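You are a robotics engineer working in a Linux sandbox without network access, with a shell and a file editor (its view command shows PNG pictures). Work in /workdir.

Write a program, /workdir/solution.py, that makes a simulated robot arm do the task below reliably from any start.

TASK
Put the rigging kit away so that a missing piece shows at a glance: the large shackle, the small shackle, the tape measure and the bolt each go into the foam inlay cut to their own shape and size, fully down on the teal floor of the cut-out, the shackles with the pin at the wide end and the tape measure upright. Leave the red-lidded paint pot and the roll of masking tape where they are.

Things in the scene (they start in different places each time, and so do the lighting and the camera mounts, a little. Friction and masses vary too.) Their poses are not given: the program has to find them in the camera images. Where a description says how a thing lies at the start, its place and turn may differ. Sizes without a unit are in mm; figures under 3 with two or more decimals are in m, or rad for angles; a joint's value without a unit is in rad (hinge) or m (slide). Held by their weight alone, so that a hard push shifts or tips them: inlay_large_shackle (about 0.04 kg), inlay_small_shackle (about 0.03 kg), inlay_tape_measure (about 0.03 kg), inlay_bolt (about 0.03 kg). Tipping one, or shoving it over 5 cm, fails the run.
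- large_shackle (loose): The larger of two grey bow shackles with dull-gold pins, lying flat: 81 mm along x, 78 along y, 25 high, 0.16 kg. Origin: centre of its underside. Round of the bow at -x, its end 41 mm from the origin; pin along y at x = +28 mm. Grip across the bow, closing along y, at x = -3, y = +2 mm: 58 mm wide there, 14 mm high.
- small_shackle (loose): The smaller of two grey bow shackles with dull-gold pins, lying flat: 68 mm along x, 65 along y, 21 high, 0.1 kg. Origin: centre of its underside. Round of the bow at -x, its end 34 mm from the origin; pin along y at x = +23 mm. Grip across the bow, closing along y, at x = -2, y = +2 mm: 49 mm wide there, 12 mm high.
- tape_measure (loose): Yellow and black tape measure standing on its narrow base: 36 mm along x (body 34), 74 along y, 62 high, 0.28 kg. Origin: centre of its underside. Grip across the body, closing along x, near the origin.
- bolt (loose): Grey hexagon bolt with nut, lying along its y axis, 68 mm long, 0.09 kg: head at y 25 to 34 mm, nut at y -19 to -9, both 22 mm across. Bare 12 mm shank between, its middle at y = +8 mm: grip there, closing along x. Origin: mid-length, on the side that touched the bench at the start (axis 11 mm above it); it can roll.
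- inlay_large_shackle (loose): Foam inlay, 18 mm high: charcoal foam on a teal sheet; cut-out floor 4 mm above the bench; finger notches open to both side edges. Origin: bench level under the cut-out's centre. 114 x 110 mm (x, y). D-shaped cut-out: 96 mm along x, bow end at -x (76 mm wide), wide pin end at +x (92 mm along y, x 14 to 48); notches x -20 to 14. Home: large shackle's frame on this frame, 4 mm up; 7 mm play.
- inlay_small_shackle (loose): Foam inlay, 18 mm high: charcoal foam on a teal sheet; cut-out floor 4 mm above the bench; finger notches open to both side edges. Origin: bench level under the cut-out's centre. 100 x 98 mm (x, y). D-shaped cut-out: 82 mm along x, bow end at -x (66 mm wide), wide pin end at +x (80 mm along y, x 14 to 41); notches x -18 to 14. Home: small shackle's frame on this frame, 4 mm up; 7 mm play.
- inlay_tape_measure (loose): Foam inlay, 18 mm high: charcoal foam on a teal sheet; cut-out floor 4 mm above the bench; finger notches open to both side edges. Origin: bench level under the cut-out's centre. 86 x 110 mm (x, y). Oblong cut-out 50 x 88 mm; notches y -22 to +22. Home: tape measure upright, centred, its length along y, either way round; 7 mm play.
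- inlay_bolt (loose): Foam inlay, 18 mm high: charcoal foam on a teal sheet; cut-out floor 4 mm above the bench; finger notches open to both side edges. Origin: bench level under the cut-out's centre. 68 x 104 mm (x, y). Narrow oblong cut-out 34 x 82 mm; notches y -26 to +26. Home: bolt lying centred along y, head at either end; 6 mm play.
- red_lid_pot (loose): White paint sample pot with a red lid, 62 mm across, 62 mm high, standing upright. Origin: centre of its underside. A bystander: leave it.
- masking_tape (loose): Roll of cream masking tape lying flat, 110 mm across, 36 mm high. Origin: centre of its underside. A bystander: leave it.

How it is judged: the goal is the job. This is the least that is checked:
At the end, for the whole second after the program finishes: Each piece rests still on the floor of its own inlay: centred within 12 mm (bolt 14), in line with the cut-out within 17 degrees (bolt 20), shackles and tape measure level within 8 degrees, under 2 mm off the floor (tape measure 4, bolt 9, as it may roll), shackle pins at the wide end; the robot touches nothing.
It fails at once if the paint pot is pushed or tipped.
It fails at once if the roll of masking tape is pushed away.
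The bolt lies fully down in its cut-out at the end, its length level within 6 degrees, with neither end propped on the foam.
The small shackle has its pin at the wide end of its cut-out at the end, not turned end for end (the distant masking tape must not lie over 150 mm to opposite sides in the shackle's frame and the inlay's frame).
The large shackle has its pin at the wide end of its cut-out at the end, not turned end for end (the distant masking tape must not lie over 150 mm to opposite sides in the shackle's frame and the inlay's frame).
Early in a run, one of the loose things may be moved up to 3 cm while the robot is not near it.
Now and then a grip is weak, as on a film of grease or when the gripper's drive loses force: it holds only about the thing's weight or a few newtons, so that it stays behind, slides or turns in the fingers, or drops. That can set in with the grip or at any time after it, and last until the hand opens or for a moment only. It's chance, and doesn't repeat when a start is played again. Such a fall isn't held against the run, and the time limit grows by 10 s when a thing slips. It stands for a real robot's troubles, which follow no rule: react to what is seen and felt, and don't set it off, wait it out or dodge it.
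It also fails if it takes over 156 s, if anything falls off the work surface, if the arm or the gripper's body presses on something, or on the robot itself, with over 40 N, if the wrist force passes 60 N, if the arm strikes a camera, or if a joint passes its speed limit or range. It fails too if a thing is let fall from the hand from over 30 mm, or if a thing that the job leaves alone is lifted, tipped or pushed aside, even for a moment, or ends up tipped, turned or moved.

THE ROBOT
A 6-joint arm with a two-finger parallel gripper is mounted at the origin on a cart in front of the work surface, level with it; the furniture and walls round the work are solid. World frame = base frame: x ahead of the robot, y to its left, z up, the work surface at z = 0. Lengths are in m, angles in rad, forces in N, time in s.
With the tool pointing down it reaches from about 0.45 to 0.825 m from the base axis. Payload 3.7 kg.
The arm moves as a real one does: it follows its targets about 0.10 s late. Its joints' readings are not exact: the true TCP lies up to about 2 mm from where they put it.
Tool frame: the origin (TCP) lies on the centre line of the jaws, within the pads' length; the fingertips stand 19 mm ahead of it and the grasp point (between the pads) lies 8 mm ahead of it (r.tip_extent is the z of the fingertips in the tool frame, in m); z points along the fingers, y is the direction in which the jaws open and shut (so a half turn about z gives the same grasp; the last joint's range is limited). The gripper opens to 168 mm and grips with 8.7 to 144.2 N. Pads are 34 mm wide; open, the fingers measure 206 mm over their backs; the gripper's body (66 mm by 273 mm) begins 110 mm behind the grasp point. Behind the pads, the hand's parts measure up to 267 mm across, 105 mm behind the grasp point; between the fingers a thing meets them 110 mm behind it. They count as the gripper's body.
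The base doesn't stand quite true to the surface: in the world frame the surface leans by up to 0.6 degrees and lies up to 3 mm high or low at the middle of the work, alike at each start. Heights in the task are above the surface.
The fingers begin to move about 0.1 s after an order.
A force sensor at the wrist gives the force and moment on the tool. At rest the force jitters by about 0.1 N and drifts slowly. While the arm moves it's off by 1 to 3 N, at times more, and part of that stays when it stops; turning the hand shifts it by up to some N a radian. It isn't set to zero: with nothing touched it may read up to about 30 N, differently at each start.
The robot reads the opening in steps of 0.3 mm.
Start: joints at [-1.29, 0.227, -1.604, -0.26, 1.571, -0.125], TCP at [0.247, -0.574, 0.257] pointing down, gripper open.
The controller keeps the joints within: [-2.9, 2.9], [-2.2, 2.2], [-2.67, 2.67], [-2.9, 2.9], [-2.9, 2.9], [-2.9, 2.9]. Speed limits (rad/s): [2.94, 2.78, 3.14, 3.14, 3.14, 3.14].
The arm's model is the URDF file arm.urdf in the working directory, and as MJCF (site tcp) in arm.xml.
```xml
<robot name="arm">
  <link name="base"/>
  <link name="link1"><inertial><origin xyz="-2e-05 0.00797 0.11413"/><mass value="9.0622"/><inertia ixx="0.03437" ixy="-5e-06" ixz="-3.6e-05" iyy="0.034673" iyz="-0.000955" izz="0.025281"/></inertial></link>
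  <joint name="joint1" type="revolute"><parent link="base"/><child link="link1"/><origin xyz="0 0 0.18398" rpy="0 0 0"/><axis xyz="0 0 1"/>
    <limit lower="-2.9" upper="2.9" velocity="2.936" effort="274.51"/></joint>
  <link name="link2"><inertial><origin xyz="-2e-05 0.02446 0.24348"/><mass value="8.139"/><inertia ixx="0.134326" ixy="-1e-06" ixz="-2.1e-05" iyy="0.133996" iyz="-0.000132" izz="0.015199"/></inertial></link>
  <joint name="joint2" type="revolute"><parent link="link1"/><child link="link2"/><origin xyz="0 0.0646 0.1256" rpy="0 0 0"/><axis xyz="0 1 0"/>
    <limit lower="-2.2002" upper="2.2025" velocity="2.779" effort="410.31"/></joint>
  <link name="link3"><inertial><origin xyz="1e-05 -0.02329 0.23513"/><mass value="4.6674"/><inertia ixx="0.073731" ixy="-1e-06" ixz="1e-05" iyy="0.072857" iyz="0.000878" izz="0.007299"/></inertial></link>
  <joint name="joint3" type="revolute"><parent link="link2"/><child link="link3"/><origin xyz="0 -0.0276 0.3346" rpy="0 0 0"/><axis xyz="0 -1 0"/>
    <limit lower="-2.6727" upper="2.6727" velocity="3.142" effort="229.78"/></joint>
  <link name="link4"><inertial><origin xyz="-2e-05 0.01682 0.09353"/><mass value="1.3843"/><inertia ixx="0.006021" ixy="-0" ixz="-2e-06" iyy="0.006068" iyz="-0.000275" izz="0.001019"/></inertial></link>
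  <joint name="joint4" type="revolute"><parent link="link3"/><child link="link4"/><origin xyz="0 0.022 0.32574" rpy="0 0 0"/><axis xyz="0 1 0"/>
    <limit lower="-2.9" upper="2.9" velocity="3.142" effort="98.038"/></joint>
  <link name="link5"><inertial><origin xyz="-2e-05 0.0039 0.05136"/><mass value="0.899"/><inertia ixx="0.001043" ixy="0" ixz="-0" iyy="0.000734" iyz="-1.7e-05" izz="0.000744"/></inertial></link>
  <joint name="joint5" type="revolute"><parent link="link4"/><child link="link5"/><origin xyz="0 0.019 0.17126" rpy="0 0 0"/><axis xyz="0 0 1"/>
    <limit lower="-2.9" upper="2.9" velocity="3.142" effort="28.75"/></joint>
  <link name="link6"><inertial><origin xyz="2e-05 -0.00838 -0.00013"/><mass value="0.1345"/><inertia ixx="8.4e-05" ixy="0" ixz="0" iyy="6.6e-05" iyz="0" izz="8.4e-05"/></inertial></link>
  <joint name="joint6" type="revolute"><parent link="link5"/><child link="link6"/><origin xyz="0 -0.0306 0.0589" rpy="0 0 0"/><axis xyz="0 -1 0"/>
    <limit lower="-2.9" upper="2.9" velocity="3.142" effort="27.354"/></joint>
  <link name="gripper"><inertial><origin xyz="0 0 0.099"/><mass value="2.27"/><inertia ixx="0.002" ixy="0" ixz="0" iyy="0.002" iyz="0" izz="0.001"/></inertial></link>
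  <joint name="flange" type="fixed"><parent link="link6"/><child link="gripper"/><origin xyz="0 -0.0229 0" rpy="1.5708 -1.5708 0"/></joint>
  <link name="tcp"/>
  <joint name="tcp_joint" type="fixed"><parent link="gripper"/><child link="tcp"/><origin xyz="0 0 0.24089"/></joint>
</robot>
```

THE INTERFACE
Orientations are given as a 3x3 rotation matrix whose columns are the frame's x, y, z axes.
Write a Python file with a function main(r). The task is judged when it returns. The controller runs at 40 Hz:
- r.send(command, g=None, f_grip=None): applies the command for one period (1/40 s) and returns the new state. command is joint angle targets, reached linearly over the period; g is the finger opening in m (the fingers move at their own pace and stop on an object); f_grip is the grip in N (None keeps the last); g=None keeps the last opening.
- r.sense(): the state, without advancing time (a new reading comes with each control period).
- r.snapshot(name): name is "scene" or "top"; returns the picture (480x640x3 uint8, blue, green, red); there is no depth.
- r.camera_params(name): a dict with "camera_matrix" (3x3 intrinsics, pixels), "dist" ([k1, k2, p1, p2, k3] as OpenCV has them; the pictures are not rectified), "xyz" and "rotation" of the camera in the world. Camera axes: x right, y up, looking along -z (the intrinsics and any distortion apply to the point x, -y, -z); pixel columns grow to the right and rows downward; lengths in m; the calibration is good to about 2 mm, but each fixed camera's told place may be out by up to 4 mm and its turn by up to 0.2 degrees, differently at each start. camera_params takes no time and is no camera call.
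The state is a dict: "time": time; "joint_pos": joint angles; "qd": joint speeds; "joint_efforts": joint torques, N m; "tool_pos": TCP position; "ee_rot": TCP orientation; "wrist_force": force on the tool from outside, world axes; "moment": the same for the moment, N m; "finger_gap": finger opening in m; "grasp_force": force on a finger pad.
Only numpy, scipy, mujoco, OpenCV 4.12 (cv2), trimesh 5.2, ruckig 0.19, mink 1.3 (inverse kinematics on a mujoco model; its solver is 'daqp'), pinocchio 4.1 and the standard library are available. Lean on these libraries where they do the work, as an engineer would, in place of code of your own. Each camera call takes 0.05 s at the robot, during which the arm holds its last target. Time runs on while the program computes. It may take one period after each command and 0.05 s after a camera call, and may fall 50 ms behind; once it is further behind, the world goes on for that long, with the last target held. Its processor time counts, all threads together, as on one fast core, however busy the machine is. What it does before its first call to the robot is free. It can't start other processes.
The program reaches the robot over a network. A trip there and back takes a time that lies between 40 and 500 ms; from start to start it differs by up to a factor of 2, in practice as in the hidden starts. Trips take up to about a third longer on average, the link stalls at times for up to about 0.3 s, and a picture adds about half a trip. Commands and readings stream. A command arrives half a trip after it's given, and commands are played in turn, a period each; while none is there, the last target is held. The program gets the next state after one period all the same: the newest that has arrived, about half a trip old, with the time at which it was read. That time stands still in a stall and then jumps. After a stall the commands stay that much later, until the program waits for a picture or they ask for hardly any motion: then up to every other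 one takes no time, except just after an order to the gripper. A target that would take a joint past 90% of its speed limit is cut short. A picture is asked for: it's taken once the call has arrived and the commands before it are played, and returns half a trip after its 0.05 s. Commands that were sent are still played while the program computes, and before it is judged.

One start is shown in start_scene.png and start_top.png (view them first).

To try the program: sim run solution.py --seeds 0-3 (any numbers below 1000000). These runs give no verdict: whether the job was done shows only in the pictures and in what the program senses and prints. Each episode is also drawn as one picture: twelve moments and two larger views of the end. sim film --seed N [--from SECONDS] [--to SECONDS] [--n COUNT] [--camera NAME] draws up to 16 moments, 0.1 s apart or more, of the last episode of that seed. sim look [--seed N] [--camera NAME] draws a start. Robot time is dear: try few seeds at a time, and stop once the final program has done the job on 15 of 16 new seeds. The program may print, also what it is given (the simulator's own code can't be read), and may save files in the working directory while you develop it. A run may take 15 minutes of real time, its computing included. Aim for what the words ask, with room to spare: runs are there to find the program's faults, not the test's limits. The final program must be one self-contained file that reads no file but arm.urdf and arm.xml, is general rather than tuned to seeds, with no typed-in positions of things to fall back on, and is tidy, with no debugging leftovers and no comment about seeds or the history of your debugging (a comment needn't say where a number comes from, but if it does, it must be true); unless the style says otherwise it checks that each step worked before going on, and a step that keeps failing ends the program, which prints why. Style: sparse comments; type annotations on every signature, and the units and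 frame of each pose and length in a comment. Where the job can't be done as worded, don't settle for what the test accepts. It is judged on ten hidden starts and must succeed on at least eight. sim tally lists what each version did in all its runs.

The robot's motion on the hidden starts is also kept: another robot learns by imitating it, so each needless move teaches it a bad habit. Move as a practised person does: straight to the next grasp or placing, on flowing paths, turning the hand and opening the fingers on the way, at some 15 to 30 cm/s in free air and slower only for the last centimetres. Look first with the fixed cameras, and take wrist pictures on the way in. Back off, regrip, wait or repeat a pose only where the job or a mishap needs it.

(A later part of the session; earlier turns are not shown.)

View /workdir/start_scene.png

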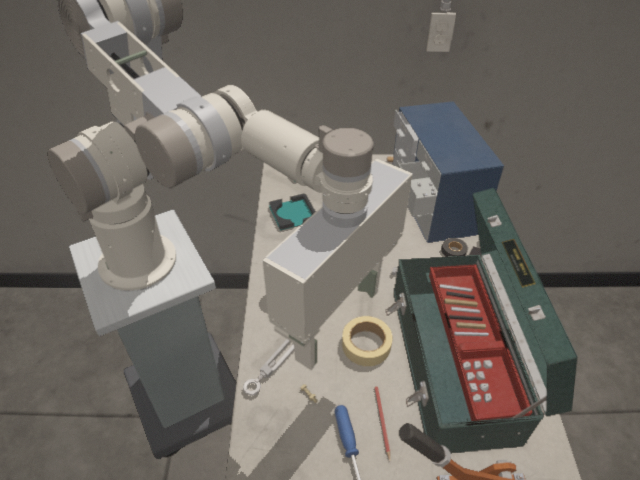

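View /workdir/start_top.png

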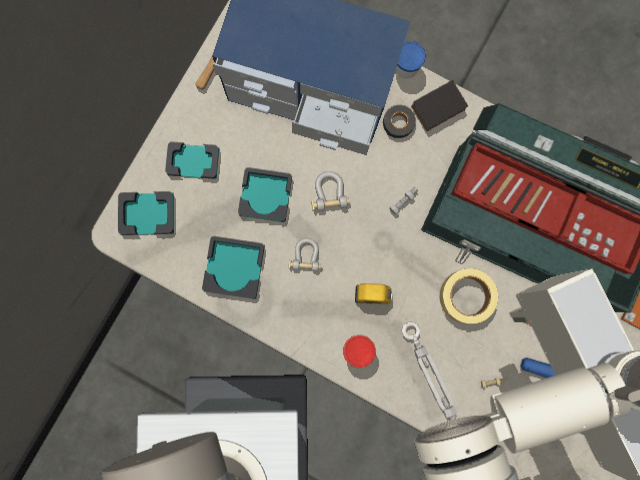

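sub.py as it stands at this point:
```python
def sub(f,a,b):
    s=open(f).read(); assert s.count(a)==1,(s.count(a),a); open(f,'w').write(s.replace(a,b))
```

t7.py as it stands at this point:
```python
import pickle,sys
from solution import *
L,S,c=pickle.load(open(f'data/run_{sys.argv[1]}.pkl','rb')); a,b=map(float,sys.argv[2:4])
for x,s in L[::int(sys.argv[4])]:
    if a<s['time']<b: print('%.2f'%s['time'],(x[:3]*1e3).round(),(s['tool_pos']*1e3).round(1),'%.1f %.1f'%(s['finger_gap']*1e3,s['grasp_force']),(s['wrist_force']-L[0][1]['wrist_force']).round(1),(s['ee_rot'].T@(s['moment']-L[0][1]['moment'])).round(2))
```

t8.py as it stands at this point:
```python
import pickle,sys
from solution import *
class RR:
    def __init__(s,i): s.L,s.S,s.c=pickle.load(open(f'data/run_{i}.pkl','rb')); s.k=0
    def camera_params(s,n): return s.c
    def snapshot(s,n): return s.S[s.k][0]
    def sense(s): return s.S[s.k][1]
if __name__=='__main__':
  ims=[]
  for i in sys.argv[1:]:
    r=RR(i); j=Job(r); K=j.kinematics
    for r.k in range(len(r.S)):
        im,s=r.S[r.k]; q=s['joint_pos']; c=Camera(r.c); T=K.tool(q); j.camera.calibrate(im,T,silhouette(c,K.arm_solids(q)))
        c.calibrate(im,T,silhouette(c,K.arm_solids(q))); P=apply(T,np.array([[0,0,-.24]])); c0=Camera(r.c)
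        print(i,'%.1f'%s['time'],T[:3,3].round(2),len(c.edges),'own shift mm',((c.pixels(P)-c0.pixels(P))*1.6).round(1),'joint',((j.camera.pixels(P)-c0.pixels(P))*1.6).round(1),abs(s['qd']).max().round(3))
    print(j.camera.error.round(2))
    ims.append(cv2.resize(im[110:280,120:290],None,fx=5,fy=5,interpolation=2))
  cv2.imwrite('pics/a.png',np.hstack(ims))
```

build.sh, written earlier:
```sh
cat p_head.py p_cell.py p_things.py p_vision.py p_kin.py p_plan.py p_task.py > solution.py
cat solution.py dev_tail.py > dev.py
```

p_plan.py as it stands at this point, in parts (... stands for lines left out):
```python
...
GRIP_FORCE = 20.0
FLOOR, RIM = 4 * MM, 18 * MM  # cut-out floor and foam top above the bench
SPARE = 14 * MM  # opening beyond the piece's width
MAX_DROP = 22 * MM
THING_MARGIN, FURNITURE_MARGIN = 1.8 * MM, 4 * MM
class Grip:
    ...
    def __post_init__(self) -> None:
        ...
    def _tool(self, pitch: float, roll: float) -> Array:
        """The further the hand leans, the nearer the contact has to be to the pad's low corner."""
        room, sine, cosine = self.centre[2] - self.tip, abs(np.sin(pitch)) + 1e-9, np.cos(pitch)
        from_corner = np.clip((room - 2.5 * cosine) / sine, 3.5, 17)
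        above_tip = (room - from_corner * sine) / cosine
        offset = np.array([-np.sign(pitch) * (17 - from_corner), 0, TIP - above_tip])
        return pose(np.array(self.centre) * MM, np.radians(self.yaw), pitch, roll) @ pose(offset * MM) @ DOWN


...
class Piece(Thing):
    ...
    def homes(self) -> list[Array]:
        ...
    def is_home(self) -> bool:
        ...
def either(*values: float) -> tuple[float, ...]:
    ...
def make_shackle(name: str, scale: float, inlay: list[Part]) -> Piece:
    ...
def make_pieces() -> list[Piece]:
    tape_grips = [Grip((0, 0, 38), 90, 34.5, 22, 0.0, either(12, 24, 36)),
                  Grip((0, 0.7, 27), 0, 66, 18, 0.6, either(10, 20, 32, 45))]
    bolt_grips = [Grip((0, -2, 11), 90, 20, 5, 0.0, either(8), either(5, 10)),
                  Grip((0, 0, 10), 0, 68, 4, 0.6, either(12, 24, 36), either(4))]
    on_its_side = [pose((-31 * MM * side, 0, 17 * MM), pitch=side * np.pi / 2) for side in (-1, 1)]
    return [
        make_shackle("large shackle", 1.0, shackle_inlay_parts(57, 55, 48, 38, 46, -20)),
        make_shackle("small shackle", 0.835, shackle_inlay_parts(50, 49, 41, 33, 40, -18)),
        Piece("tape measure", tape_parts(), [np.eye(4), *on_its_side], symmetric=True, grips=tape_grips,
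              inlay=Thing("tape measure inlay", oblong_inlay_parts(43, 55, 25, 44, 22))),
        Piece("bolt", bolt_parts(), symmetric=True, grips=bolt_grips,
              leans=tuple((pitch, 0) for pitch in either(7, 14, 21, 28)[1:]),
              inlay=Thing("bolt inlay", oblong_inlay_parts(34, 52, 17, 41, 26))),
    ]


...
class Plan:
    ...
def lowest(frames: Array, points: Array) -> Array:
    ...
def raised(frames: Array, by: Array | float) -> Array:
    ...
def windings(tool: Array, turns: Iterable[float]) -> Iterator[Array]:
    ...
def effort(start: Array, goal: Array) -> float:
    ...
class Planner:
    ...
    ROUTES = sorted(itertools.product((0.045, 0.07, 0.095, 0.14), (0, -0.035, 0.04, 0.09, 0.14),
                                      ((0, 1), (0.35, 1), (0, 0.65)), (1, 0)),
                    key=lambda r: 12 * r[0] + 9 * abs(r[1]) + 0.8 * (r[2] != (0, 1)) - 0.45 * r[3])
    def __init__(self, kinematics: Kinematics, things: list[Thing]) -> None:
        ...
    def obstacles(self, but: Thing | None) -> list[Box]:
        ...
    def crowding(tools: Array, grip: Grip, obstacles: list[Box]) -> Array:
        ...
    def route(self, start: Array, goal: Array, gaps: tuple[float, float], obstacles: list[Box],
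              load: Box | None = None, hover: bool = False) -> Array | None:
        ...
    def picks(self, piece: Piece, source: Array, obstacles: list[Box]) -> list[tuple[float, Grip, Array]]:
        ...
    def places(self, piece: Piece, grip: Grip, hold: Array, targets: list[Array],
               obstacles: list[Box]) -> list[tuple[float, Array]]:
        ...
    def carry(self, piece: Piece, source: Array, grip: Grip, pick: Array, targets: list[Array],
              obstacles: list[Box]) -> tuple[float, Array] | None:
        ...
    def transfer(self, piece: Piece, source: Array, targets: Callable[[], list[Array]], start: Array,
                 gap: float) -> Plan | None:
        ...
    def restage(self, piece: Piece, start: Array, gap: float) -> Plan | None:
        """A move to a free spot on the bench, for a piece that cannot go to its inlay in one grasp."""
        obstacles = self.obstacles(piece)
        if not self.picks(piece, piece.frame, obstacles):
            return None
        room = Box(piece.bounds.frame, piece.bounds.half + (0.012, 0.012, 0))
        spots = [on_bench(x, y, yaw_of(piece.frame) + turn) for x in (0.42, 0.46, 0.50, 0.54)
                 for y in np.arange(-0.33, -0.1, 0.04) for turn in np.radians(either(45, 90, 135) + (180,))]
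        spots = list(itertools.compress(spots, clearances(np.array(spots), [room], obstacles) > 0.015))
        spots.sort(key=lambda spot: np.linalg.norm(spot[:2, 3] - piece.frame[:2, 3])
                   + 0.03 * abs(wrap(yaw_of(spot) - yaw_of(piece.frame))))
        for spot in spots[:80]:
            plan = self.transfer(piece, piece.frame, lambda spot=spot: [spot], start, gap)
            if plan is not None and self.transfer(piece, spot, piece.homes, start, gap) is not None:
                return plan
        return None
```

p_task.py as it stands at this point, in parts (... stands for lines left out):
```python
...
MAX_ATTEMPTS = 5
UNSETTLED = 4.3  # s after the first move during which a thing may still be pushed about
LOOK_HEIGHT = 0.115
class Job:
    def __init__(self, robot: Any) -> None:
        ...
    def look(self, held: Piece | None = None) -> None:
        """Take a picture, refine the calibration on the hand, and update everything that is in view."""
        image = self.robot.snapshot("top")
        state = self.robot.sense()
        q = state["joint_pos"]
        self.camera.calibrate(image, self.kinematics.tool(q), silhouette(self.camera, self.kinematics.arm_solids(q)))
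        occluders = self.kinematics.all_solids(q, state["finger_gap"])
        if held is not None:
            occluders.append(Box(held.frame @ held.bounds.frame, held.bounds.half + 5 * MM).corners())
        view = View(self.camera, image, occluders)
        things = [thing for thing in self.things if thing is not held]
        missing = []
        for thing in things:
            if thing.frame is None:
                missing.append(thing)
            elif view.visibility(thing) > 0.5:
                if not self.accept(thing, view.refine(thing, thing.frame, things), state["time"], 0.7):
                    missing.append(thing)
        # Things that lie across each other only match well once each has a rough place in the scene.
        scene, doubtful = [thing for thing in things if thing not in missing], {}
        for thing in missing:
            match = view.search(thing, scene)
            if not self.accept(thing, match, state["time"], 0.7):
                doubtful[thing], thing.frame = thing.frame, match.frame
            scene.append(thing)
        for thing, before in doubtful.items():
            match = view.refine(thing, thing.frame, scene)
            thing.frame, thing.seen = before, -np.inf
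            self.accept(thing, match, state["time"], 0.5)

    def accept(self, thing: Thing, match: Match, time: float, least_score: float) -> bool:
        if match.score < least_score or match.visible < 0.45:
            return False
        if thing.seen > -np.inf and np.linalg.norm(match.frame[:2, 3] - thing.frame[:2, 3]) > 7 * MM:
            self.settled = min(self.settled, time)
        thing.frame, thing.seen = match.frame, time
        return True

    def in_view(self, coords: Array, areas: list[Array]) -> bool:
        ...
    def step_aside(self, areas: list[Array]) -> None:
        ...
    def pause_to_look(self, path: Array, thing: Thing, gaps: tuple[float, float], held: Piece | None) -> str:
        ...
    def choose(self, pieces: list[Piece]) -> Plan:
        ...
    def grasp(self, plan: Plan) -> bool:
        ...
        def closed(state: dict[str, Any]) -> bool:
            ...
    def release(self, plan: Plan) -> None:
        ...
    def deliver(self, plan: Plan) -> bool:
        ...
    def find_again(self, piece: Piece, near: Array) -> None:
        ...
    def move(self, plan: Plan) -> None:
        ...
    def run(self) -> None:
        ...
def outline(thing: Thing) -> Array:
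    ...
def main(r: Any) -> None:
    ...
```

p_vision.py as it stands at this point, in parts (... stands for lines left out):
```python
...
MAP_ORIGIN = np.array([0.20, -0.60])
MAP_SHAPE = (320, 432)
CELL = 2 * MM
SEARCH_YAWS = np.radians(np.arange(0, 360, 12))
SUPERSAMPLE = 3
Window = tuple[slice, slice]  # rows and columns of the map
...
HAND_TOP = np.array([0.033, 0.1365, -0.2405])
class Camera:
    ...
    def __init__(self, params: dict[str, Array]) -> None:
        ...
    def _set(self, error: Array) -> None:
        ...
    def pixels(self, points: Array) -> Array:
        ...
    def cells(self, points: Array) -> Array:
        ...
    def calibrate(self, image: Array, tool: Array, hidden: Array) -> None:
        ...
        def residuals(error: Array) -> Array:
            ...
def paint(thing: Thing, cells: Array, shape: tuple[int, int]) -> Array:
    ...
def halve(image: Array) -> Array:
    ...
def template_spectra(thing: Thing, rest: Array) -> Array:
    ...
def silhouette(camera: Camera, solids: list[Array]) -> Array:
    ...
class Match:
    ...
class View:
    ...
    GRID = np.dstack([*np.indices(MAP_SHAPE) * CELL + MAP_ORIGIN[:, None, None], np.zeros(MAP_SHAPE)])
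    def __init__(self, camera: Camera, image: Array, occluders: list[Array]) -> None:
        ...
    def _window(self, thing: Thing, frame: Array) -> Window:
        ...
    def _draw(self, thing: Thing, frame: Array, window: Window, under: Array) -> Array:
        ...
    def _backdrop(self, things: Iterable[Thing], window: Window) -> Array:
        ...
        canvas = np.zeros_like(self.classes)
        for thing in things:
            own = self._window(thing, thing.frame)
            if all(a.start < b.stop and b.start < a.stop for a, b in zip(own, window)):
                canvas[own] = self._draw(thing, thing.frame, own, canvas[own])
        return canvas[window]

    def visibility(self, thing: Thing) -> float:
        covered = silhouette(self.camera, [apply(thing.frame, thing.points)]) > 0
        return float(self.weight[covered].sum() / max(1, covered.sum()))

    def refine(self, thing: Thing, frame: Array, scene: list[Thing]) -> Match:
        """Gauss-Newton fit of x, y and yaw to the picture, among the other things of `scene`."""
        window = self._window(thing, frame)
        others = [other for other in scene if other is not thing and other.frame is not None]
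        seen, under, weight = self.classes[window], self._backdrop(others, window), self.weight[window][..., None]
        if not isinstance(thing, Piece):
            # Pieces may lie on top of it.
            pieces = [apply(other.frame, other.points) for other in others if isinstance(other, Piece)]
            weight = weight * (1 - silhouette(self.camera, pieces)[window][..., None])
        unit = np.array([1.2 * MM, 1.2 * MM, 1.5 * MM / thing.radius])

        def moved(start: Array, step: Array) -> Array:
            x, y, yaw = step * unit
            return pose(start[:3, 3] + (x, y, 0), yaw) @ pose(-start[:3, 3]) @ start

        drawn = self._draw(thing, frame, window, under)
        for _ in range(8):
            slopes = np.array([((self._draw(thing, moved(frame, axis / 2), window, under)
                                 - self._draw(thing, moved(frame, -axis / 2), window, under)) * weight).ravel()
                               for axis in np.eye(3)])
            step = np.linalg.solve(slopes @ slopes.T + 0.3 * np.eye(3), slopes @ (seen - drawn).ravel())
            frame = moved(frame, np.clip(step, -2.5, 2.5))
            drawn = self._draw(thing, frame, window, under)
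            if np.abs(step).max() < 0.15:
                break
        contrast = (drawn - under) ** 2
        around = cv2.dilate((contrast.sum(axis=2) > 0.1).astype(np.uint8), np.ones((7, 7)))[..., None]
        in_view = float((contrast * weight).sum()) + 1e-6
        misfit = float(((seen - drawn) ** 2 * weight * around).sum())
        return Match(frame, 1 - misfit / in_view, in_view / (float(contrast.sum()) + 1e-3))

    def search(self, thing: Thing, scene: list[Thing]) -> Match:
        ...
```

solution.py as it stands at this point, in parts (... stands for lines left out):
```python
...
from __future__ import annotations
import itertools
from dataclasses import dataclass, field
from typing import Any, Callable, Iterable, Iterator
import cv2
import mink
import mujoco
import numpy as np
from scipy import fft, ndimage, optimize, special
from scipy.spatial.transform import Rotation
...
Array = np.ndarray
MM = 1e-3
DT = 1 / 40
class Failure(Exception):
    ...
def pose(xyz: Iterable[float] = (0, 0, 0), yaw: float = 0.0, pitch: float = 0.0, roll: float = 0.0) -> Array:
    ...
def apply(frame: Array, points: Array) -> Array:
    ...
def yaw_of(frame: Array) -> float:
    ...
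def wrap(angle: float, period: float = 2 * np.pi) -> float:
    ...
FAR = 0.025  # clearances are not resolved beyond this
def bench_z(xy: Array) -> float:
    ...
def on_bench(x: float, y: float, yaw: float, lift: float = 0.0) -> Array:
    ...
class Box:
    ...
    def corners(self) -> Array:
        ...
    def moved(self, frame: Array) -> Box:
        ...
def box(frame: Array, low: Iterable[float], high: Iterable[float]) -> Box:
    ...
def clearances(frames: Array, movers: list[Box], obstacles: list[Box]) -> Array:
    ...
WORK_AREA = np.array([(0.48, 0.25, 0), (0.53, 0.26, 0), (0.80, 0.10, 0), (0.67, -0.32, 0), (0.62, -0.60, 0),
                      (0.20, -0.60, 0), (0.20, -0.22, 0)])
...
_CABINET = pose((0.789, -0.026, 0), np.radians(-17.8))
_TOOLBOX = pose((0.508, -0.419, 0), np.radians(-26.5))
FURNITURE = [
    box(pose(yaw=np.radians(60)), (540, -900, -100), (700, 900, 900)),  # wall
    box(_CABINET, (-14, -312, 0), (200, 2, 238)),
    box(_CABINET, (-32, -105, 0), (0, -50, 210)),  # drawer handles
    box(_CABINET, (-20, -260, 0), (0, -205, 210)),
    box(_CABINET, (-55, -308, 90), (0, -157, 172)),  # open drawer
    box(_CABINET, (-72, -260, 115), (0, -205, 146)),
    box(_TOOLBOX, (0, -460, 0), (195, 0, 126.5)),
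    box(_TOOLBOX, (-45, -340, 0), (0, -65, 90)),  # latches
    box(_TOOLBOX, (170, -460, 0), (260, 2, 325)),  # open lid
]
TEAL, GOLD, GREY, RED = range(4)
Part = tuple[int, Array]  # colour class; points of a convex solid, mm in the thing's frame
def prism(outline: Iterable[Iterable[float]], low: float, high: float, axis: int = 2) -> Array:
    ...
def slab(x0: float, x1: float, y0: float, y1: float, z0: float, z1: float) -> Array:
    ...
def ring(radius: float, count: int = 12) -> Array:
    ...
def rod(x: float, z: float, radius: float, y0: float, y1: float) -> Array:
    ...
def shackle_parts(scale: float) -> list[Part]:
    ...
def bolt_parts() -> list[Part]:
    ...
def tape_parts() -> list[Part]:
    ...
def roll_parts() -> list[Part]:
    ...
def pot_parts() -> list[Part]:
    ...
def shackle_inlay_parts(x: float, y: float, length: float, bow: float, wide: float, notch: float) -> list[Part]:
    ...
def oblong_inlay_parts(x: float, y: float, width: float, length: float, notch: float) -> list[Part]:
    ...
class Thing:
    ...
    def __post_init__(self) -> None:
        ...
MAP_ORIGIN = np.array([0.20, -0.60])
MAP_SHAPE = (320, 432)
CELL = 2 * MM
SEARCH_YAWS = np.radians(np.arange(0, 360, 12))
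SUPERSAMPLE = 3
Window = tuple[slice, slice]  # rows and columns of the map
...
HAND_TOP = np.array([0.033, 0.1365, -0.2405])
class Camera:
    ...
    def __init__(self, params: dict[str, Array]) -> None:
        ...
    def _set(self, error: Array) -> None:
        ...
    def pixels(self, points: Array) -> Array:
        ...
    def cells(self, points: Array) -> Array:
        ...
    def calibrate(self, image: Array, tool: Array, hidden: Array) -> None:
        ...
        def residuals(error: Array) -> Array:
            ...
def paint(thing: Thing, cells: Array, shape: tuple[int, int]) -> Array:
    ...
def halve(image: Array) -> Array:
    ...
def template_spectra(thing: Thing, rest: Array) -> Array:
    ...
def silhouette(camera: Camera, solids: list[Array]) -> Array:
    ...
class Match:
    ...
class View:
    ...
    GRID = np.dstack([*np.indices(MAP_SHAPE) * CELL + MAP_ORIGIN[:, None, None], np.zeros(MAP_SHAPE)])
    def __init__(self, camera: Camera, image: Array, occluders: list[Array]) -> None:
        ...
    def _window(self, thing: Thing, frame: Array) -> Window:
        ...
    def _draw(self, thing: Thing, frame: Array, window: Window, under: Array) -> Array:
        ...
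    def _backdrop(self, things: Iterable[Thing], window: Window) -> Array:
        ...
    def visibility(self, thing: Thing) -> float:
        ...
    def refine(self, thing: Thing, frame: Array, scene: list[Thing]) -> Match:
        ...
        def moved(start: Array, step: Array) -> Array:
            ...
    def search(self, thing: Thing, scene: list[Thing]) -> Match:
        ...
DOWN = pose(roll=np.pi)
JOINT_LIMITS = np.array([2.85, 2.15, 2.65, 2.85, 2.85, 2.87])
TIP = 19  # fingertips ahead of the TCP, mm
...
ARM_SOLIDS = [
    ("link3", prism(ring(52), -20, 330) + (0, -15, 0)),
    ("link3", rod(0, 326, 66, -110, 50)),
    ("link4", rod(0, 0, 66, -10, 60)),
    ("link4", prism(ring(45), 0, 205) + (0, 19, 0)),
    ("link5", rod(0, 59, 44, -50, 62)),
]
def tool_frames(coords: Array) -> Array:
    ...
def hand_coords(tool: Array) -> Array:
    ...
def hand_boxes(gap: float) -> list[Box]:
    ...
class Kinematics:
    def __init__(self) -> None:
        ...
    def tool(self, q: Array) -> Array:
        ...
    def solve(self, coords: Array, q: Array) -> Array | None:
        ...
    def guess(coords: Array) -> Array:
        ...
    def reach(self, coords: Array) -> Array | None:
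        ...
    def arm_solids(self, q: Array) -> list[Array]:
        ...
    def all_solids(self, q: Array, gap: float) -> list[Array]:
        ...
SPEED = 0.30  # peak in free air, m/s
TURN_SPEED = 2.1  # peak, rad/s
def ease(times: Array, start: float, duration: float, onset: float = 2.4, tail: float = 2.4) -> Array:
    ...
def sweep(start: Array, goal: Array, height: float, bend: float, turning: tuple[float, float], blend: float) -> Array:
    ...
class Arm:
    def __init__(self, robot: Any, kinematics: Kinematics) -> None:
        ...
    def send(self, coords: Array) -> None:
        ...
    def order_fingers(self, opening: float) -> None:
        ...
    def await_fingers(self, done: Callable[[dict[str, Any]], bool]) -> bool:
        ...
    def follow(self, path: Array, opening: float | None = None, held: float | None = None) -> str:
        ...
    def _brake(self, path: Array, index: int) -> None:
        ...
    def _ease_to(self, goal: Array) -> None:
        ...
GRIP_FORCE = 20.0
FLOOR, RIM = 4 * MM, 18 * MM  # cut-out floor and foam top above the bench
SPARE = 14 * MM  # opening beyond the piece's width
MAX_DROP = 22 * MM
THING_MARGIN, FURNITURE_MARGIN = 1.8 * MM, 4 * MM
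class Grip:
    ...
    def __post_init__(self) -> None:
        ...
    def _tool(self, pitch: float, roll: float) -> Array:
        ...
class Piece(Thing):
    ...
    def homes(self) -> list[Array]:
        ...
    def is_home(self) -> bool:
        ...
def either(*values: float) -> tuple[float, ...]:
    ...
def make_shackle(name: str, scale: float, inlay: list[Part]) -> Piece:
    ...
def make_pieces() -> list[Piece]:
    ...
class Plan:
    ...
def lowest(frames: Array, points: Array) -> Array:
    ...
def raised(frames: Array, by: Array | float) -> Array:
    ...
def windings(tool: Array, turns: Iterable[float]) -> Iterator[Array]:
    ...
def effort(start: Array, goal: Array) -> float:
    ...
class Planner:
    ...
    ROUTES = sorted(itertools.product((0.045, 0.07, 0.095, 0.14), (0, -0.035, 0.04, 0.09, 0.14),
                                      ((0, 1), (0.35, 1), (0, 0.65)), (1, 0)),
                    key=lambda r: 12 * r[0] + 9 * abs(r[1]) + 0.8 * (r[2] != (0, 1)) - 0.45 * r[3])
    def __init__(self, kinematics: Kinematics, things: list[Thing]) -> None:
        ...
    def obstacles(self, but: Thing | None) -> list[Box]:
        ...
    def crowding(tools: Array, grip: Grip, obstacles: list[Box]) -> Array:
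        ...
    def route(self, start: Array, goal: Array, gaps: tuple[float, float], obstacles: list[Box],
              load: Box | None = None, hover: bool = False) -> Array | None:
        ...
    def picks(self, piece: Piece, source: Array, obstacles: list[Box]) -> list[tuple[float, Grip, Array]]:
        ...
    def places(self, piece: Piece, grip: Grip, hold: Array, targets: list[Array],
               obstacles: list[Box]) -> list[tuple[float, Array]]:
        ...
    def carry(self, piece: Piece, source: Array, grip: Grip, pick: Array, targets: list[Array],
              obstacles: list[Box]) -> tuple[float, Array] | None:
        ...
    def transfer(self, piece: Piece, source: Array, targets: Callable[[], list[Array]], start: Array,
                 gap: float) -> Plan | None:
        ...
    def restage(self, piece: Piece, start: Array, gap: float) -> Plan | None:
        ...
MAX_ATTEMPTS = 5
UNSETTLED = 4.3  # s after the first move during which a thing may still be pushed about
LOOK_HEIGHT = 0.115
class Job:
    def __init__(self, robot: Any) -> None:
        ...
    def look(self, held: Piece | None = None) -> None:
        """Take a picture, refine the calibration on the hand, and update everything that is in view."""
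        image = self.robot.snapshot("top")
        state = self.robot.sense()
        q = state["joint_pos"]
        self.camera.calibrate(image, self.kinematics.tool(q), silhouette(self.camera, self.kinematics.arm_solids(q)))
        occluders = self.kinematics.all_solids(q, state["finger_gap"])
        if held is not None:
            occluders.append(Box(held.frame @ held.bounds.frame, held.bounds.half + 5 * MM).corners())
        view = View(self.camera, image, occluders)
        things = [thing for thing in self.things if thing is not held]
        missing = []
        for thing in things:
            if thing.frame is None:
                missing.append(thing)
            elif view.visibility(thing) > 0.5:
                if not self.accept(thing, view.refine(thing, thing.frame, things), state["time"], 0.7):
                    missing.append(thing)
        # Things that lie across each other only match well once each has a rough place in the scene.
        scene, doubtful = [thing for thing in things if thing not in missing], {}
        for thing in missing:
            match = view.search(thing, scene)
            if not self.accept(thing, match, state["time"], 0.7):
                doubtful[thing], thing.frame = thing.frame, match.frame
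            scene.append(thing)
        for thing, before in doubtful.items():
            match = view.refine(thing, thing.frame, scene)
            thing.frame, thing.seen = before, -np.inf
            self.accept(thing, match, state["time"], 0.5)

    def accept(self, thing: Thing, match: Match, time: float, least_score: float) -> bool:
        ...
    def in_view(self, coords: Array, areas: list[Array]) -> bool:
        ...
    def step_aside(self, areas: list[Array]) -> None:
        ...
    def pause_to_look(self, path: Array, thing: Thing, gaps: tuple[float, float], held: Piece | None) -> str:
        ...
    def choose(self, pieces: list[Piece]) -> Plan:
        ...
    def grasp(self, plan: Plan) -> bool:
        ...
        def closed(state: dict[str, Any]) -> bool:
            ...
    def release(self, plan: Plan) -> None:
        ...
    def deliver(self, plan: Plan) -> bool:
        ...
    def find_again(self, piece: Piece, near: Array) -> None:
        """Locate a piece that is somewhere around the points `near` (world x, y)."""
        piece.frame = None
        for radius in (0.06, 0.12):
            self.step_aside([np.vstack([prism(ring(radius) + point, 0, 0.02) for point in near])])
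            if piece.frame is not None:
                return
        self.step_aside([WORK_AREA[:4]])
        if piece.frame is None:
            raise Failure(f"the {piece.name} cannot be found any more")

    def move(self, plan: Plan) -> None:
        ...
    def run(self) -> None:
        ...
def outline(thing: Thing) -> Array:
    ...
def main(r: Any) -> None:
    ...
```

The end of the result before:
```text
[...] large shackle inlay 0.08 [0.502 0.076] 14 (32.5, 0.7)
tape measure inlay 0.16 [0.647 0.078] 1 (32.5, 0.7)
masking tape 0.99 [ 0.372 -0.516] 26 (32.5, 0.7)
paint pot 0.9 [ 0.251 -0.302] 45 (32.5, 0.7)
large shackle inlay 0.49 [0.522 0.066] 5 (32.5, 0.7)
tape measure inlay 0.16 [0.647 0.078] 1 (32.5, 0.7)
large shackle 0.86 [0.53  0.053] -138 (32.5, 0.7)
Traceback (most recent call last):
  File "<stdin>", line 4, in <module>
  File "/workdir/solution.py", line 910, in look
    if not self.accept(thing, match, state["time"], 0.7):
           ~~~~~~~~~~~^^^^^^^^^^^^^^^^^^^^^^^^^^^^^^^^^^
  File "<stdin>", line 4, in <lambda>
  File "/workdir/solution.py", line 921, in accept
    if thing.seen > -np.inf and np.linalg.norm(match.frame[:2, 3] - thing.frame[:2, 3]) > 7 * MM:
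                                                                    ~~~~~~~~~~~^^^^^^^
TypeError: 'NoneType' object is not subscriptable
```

```bash
cd /workdir; python - <<'E'
from sub import sub
sub('p_task.py','''        piece.frame = None
''','''        piece.frame, piece.seen = None, -np.inf
''')
sub('p_task.py','''            match = view.search(thing, scene)
''','''            match = view.search(thing, scene)
            if thing.frame is not None and match.score < 0.7:
                match = max(match, view.refine(thing, thing.frame, scene), key=lambda found: found.score)
''')
E
sh build.sh; wc -l solution.py; sim run dev.py --seeds 1-5 | grep -v drawn
```

```text
1096 solution.py
seed 1: ran (30.33 s, 1.41 s of it while the program computed)
  peaks (forces smoothed over 0.04 s; joint_speed as a share of its limit): {'wrist_N': 7.09, 'joint_speed': 0.78}
  printed:
    2.0 tape measure grip 0 at [ 0.386 -0.317] [-35.   0.   0.]  gyaw 90
      look 3.6  ?masking tape
      look 5.9  [masking tape moved [0.8 0.1]] [large shackle moved [ -8.5 -18.6]]
          gap [34.8 34.8]/34.5 mintip 22.5 endtip 27.6 F 7 lean [ 0. -0.]
    8.5 bolt grip 0 at [ 0.579 -0.2  ] [-36.   0.   0.]  gyaw 90
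      look 11.2  ?tape measure inlay [tape measure moved [0.9 2.9]]
      look 13.6  ?tape measure inlay
          gap [18.5 18.5]/20.0 mintip 5.4 endtip 7.2 F 5 lean [ 0. 21.]
    14.0 small shackle grip 4 at [ 0.45  -0.234] [-98.   0.  -0.]  gyaw 90
      look 16.4  ?tape measure inlay [bolt moved [-4.9  0.9]]
      look 20.5  ?tape measure inlay
          gap [66. 66.]/66.8 mintip -1.7 endtip 20.9 F 6 lean [ 0. -0.]
    20.9 large shackle grip 8 at [ 0.559 -0.305] [22.  0.  0.]  gyaw 51
      look 23.3  ?small shackle inlay ?tape measure inlay [small shackle moved [1.2 6.5]]
      look 26.8  [small shackle inlay moved [-0.  -0.2]] ?tape measure inlay
          gap [91.9 91.9]/93.6 mintip 3.4 endtip 21.0 F 5 lean [-0.  0.]
      look 28.4  ?large shackle inlay ?tape measure inlay ?bolt inlay [large shackle moved [0.  0.9]]
    DONE 29.0
       large [0.2 0.9] -2.0   small [0.9 6.6] -3.3   tape  [0.7 2.4] -0.8   bolt [-1.5  0.4] -2.3  id 0.33572
seed 2: ran (31.57 s, 1.72 s of it while the program computed)
  peaks (forces smoothed over 0.04 s; joint_speed as a share of its limit): {'wrist_N': 4.71, 'joint_speed': 0.76}
  printed:
      look 2.3  [tape measure moved [ 7.5 13.1]]
    2.9 large shackle grip 4 at [ 0.398 -0.335] [-84.  -6.  -0.]  gyaw 112
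      look 8.8  [tape measure moved [ 1.5 12.6]]
          gap [86.1 86.4]/89.0 mintip 3.2 endtip 21.0 F 4 lean [-6. -0.]
    9.2 small shackle grip 6 at [ 0.613 -0.219] [-35. -28.  -0.]  gyaw 122
      look 12.4  ?large shackle inlay [large shackle moved [1.  3.2]]
      look 15.9  ?large shackle inlay
          gap [70.9 70.9]/74.7 mintip 3.7 endtip 20.9 F 4 lean [-28.  -0.]
    16.4 bolt grip 0 at [ 0.44  -0.193] [121.   0.  -0.]  gyaw 90
      look 18.4  ?large shackle inlay [small shackle moved [1.2 0.8]]
      look 21.7  ?large shackle inlay
          gap [18.5 18.5]/20.0 mintip 5.4 endtip 10.6 F 4 lean [-0. -0.]
    22.1 tape measure grip 1 at [ 0.529 -0.276] [ -4. -10.  -0.]  gyaw 0
      look 25.3  [large shackle inlay moved [-0.7 -0.7]] [bolt moved [5.5 2.1]]
          gap [66. 66.]/66.0 mintip 10.2 endtip 23.3 F 5 lean [-10.  -0.]
      look 29.6  ?large shackle inlay ?small shackle inlay ?tape measure inlay [tape measure moved [0.4 1.3]]
    DONE 30.2
       large [0.7 4. ] -0.3   small [1.6 1.4] 0.4   tape  [-0.2 -1.3] -0.9   bolt [5.3 2.3] -1.8  id 0.32013
seed 3: ran (31.62 s, 1.24 s of it while the program computed)
  peaks (forces smoothed over 0.04 s; joint_speed as a share of its limit): {'wrist_N': 5.97, 'joint_speed': 0.63}
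  printed:
    2.0 bolt grip 0 at [ 0.405 -0.381] [-47.   0.   0.]  gyaw 90
      look 5.9  [large shackle moved [-19.5   0.5]]
          gap [18.5 18.5]/20.0 mintip 5.3 endtip 10.6 F 6 lean [ 0. -0.]
    8.8 tape measure grip 1 at [ 0.523 -0.203] [-143.   32.    0.]  gyaw 0
      look 11.4  [bolt moved [5.4 3. ]]
          gap [66. 66.]/66.0 mintip 10.1 endtip 23.8 F 5 lean [32. -0.]
    14.2 small shackle grip 9 at [ 0.611 -0.355] [-123.    0.    0.]  gyaw 51
      look 17.1  ?tape measure inlay [tape measure moved [-0.4  0.5]]
      look 21.4  ?tape measure inlay
          gap [76.2 76.2]/78.2 mintip 3.3 endtip 20.9 F 4 lean [ 0. -0.]
    21.9 large shackle grip 5 at [ 0.394 -0.27 ] [-37.   0.  -0.]  gyaw 122
      look 24.1  ?tape measure inlay [small shackle moved [-0.4 -0.4]]
      look 28.1  ?tape measure inlay
          gap [86.9 86.9]/89.5 mintip 3.4 endtip 21.1 F 6 lean [ 0. -0.]
      look 29.7  ?large shackle inlay ?tape measure inlay [large shackle moved [0.3 0.8]]
    DONE 30.2
       large [0.4 0.8] 1.1   small [-0.3 -0.3] -3.1   tape  [-0.4  0.5] 0.1   bolt [5.7 2.5] -0.9  id 0.33563
seed 4: ran (34.16 s, 1.17 s of it while the program computed)
  peaks (forces smoothed over 0.04 s; joint_speed as a share of its limit): {'wrist_N': 6.18, 'joint_speed': 0.62}
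  printed:
    2.3 tape measure grip 0 at [ 0.386 -0.307] [-87. -24.  -0.]  gyaw 90
      look 5.4  [large shackle inlay moved [-8.6 15.8]]
          gap [34.8 34.5]/34.5 mintip 22.3 endtip 27.8 F 6 lean [-24.  -0.]
    8.6 small shackle grip 4 at [ 0.449 -0.196] [-119.    0.   -0.]  gyaw 90
      look 11.1  ?tape measure inlay [tape measure moved [0.6 1.2]]
      look 15.4  ?tape measure inlay
          gap [66. 66.]/66.8 mintip 3.4 endtip 21.0 F 6 lean [ 0. -0.]
    15.8 bolt grip 0 at [ 0.463 -0.306] [99.  0. -0.]  gyaw 90
      look 18.2  [tape measure inlay moved [-0.3  0.2]] [small shackle moved [1.2 4.8]]
      look 22.4  ?small shackle inlay
          gap [18.5 18.5]/20.0 mintip 5.4 endtip 10.6 F 4 lean [ 0. -0.]
    22.8 large shackle grip 1 at [ 0.587 -0.285] [ 33. -20.  -0.]  gyaw -8
      look 26.4  [small shackle inlay moved [-0.1 -0. ]] [bolt moved [ 6.6 -0.2]]
      look 30.7  ?small shackle inlay ?tape measure inlay
          gap [56.3 56.3]/57.0 mintip 3.4 endtip 20.9 F 4 lean [-20.  -0.]
      look 32.4  ?large shackle inlay ?small shackle inlay ?tape measure inlay [large shackle moved [0.9 1.8]]
    DONE 32.8
       large [0.6 1.9] 1.9   small [0.5 5.1] 0.0   tape  [0.6 1.1] 0.4   bolt [6.5 0.4] 0.9  id 0.33751
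seed 5: ran (39.56 s, 1.61 s of it while the program computed)
  peaks (forces smoothed over 0.04 s; joint_speed as a share of its limit): {'wrist_N': 7.49, 'joint_speed': 0.76}
  printed:
    2.7 large shackle grip 6 at [ 0.437 -0.373] [-80.   0.  -0.]  gyaw 134
      look 4.2  [small shackle inlay moved [ 18.8 -13.7]]
          gap [85.3 85.3]/88.0 mintip 3.2 endtip 21.1 F 4 lean [ 3. -3.]
    9.2 small shackle grip 4 at [ 0.504 -0.189] [111.   0.   0.]  gyaw 90
      look 11.3  ?large shackle inlay [large shackle moved [1.5 4. ]]
      look 15.8  ?large shackle inlay
          gap [66. 66.]/66.8 mintip 3.4 endtip 20.5 F 6 lean [ 0. -0.]
    16.2 tape measure grip 0 at [ 0.4   -0.198] [-100.    0.    0.]  gyaw 90
      look 19.9  [large shackle inlay moved [-0.3  0.8]] [small shackle moved [-2.5 -0.5]]
          gap [34.5 34.5]/34.5 mintip 20.5 endtip 27.6 F 7 lean [ 0. -0.]
    24.0 bolt grip 1 at [ 0.523 -0.341] [-168.  -12.    4.]  gyaw 0
      look 27.9  ?large shackle inlay [tape measure moved [1. 1.]]
    no proper grip on the bolt
      look 28.5  [large shackle inlay moved [-0.1 -0. ]]
          gap []/68.0 mintip 3.9 endtip 13.3 F 10 lean [0. 0.]
    30.6 bolt grip 0 at [ 0.527 -0.357] [-90.   0.   0.]  gyaw 90
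      look 35.8  ?large shackle inlay ?small shackle inlay
          gap [19.9 19.9]/20.0 mintip 5.4 endtip 10.5 F 7 lean [ 0. -0.]
      look 37.4  ?large shackle inlay ?small shackle inlay [bolt moved [1.1 0.3]]
    DONE 38.1
       large [2.5 3.7] -1.3   small [-2.7 -1. ] -0.0   tape  [-1.3 -1.6] -1.5   bolt [1.1 0.1] -0.1  id 0.31118
5 run
```

```bash
cd /workdir; python t7.py 0.31118 27.3 29.3 2; python - <<'E'
from t8 import *
r=RR('0.32013')
cv2.imwrite('pics/a.png',np.vstack([np.hstack([cv2.resize(r.S[k][0][130:330,280:480],None,fx=3,fy=3,interpolation=2) for k in ks]) for ks in ((0,1),(2,3))]))
print([s[1]['time'] for s in r.S[:5]])
E
```

View /workdir/pics/a.png

```text
27.32 [ 526. -339.   48.] [ 526.4 -339.1   87.1] 82.0 0.0 [ 1.6 -0.1  0.5] [-0.26 -0.71 -0.39]
27.36 [ 526. -339.   44.] [ 526.3 -339.1   82.5] 82.0 0.0 [ 1.3  0.7 -0.5] [-0.3  -0.7  -0.37]
27.42 [ 526. -339.   40.] [ 526.1 -338.9   74.3] 82.0 0.0 [ 1.4 -0.8 -0.7] [-0.3 -0.7 -0.4]
27.46 [ 526. -339.   37.] [ 525.9 -338.8   68.6] 82.0 0.0 [ 1.9 -0.2 -0.8] [-0.27 -0.72 -0.4 ]
27.52 [ 526. -339.   35.] [ 525.7 -338.6   59.9] 82.0 0.0 [ 0.8 -0.1 -0.3] [-0.29 -0.72 -0.4 ]
27.57 [ 526. -339.   34.] [ 525.6 -338.6   54.9] 82.0 0.0 [ 1.4 -0.4  0.1] [-0.3  -0.72 -0.39]
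27.62 [ 526. -339.   33.] [ 525.5 -338.5   48.6] 82.0 0.0 [ 0.8 -0.5 -0.8] [-0.3  -0.72 -0.38]
27.66 [ 526. -339.   32.] [ 525.4 -338.5   45.5] 82.0 0.0 [ 1.  -0.8 -0.1] [-0.3  -0.72 -0.4 ]
27.72 [ 526. -339.   32.] [ 525.5 -338.5   41. ] 82.0 0.0 [ 0.7 -0.6 -0.8] [-0.3  -0.72 -0.39]
27.77 [ 526. -339.   32.] [ 525.5 -338.5   38. ] 82.0 0.0 [ 1.  -0.4 -0.6] [-0.29 -0.73 -0.39]
27.82 [ 526. -339.   32.] [ 525.7 -338.6   35.8] 82.0 0.0 [ 0.9 -0.4 -1.1] [-0.29 -0.72 -0.4 ]
27.85 [ 526. -339.   32.] [ 525.8 -338.7   34.8] 82.0 0.0 [ 0.9 -0.6 -1. ] [-0.3  -0.71 -0.39]
27.90 [ 526. -339.   32.] [ 525.9 -338.8   33.6] 82.0 0.0 [ 1.3  0.  -0.6] [-0.29 -0.71 -0.39]
28.45 [ 526. -339.   32.] [ 526.2 -339.5   32.6] 53.8 9.9 [ 0.9  1.7 10.4] [-0.46 -0.1  -0.34]
28.48 [ 526. -339.   32.] [ 526.2 -339.8   32.7] 52.7 26.6 [ 1.4 -1.5  5.7] [ 0.32 -0.46 -0.35]
29.01 [ 526. -339.   32.] [ 525.9 -339.7   32.3] 77.8 0.0 [ 1.  -0.3 -0.2] [-0.3  -0.71 -0.38]
29.06 [ 526. -339.   32.] [ 525.8 -339.6   32.2] 80.6 0.0 [ 1.1 -0.5 -0.3] [-0.31 -0.7  -0.38]
29.10 [ 526. -339.   33.] [ 525.7 -339.6   32.1] 81.4 0.0 [ 1.  -0.4 -0.3] [-0.3  -0.71 -0.4 ]
29.16 [ 526. -339.   35.] [ 525.7 -339.6   32.1] 81.7 0.0 [ 1.  -0.3 -0.1] [-0.31 -0.7  -0.39]
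29.20 [ 526. -339.   39.] [ 525.7 -339.6   32.1] 82.0 0.0 [ 1.1 -0.5 -0.1] [-0.29 -0.7  -0.39]
29.27 [ 526. -339.   45.] [ 525.7 -339.6   32. ] 82.0 0.0 [ 1.1 -0.4 -0.1] [-0.31 -0.71 -0.39]
[0.2167, 2.6, 4.7083, 9.0917, 12.775]
```

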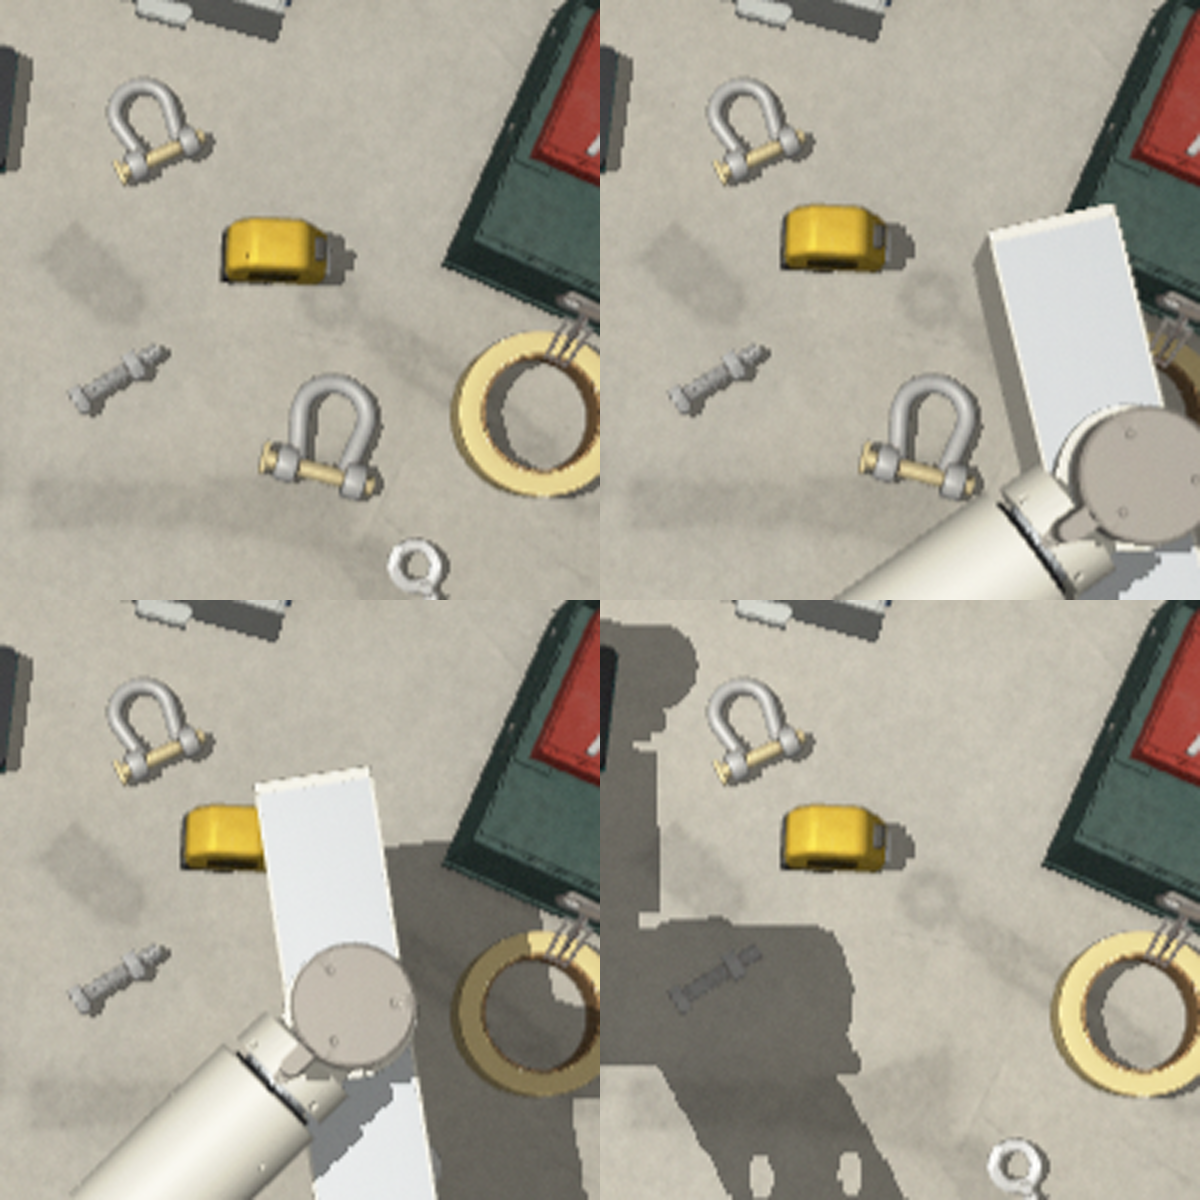

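```bash
cd /workdir; python - <<'E'
from sub import sub
sub('p_plan.py','''        room, sine, cosine = self.centre[2] - self.tip, abs(np.sin(pitch)) + 1e-9, np.cos(pitch)
''','''        room = max(0, self.centre[2] - self.tip - (self.width + 26) * abs(np.sin(roll)))
        sine, cosine = abs(np.sin(pitch)) + 1e-9, np.cos(pitch)
''')
sub('p_plan.py','0.0, either(8), either(5, 10))','0.0, rolls=either(5, 10))')
sub('p_plan.py','Grip((0, 0, 10), 0, 68','Grip((0, 0, 12), 0, 68')
sub('p_task.py','''                if not self.accept(thing, view.refine(thing, thing.frame, things), state["time"], 0.7):
''','''                match = view.refine(thing, thing.frame, things)
                if shift(match.frame, thing.frame) > 7 * MM or not self.accept(thing, match, state["time"], 0.75):
''')
sub('p_task.py','np.linalg.norm(match.frame[:2, 3] - thing.frame[:2, 3]) > 7 * MM','shift(match.frame, thing.frame) > 7 * MM')
sub('p_head.py','def wrap(','''def shift(a: Array, b: Array) -> float:
    """Horizontal distance between two poses."""
    return float(np.linalg.norm(a[:2, 3] - b[:2, 3]))


def wrap(''')
sub('p_plan.py','np.linalg.norm(spot[:2, 3] - piece.frame[:2, 3])\n                   +','shift(spot, piece.frame) +')
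sub('p_vision.py','''        if not isinstance(thing, Piece):
            # Pieces may lie on top of it.
            pieces = [apply(other.frame, other.points) for other in others if isinstance(other, Piece)]
            weight = weight * (1 - silhouette(self.camera, pieces)[window][..., None])
''','''        if not isinstance(thing, Piece):
            on_top = self._backdrop([other for other in others if isinstance(other, Piece)], window).sum(axis=2)
            weight = weight * (cv2.dilate(on_top, np.ones((3, 3))) < 0.3)[..., None]
''')
sub('p_vision.py','''        return Match(frame, 1 - misfit / in_view, in_view / (float(contrast.sum()) + 1e-3))''','''        return Match(frame, 1 - misfit / in_view, self.visibility(thing, frame))''')
sub('p_vision.py','''thing: Thing) -> float:
        covered = silhouette(self.camera, [apply(thing.frame, thing.points)]) > 0''','''thing: Thing, frame: Array) -> float:
        covered = silhouette(self.camera, [apply(frame, thing.points)]) > 0''')
sub('p_task.py','view.visibility(thing)','view.visibility(thing, thing.frame)')
E
sh build.sh; cat dev.py > exp.py; cat >> exp.py <<'E'

def main(r):
    j=Job(r); j.look(); a=j.arm; p=j.pieces[1]; j.settled=0
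    j.step_aside([outline(p)]); 
    for i in range(120): a.send(a.coords)
    j.look(); G=p.grips[4]
    for turn,drop,y0 in ((np.pi,.001,-1),(-np.pi,.001,1),(np.pi,.013,-1),(-np.pi,.013,1),(0,.013,-1),(0,.013,1)):
        tool=p.frame@G.tools[0]; pick=[c for c in windings(tool,(0,np.pi)) if abs(c[3]-y0*1.57)<1][0]
        obs=j.planner.obstacles(p)
        a.follow(j.planner.route(a.coords,pick,(a.opening,G.opening),obs),opening=G.opening)
        a.order_fingers(0); j.look(p); a.await_fingers(lambda s:s['grasp_force']>15); g=a.state['finger_gap']
        hold=np.linalg.inv(tool_frames(pick)[0])@p.frame; goal=pick+(0,0,drop,turn,0,0)
        a.follow(sweep(pick,goal,pick[2]+.05,0,(0,1),0),held=g); a.order_fingers(G.opening); j.look(p); a.await_fingers(lambda s:s['finger_gap']>G.opening-.004)
        f=tool_frames(goal)[0]@hold; p.frame=on_bench(*f[:2,3],yaw_of(f)); p.seen=-np.inf
        print('pickyaw %.0f turn %.0f drop %.3f gap %.1f'%(np.degrees(pick[3]),np.degrees(turn),drop,g*1e3)); j.step_aside([outline(p)])
E
sim run exp.py --seeds 1
```

```text
seed 1: ran (51.04 s, 1.29 s of it while the program computed)
  peaks (forces smoothed over 0.04 s; joint_speed as a share of its limit): {'wrist_N': 6.07, 'joint_speed': 0.7}
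  printed:
      look 4.9  [large shackle moved [ -8.8 -18.8]]
    pickyaw -98 turn 180 drop 0.001 gap 66.0
      look 13.7  [small shackle moved [0.9 1.3]]
    pickyaw 81 turn -180 drop 0.001 gap 66.2
      look 21.4  [small shackle moved [1.4 1.4]]
    pickyaw -98 turn 180 drop 0.013 gap 66.2
      look 29.1  [small shackle moved [-1.4  3. ]]
    pickyaw 82 turn -180 drop 0.013 gap 66.2
      look 36.7  [small shackle moved [1.7 4.3]]
    pickyaw -95 turn 0 drop 0.013 gap 66.0
      look 42.6  [small shackle moved [ 3.4 -1.6]]
      follow lost 47.475 [ 0.456 -0.227  0.073  1.489  0.     0.   ]
    pickyaw 85 turn 0 drop 0.013 gap 66.2
      look 49.3  [small shackle moved [10.5 -0.6]]
seed 1 drawn, picture: /workdir/pics/film_42_1.png
1 run
```

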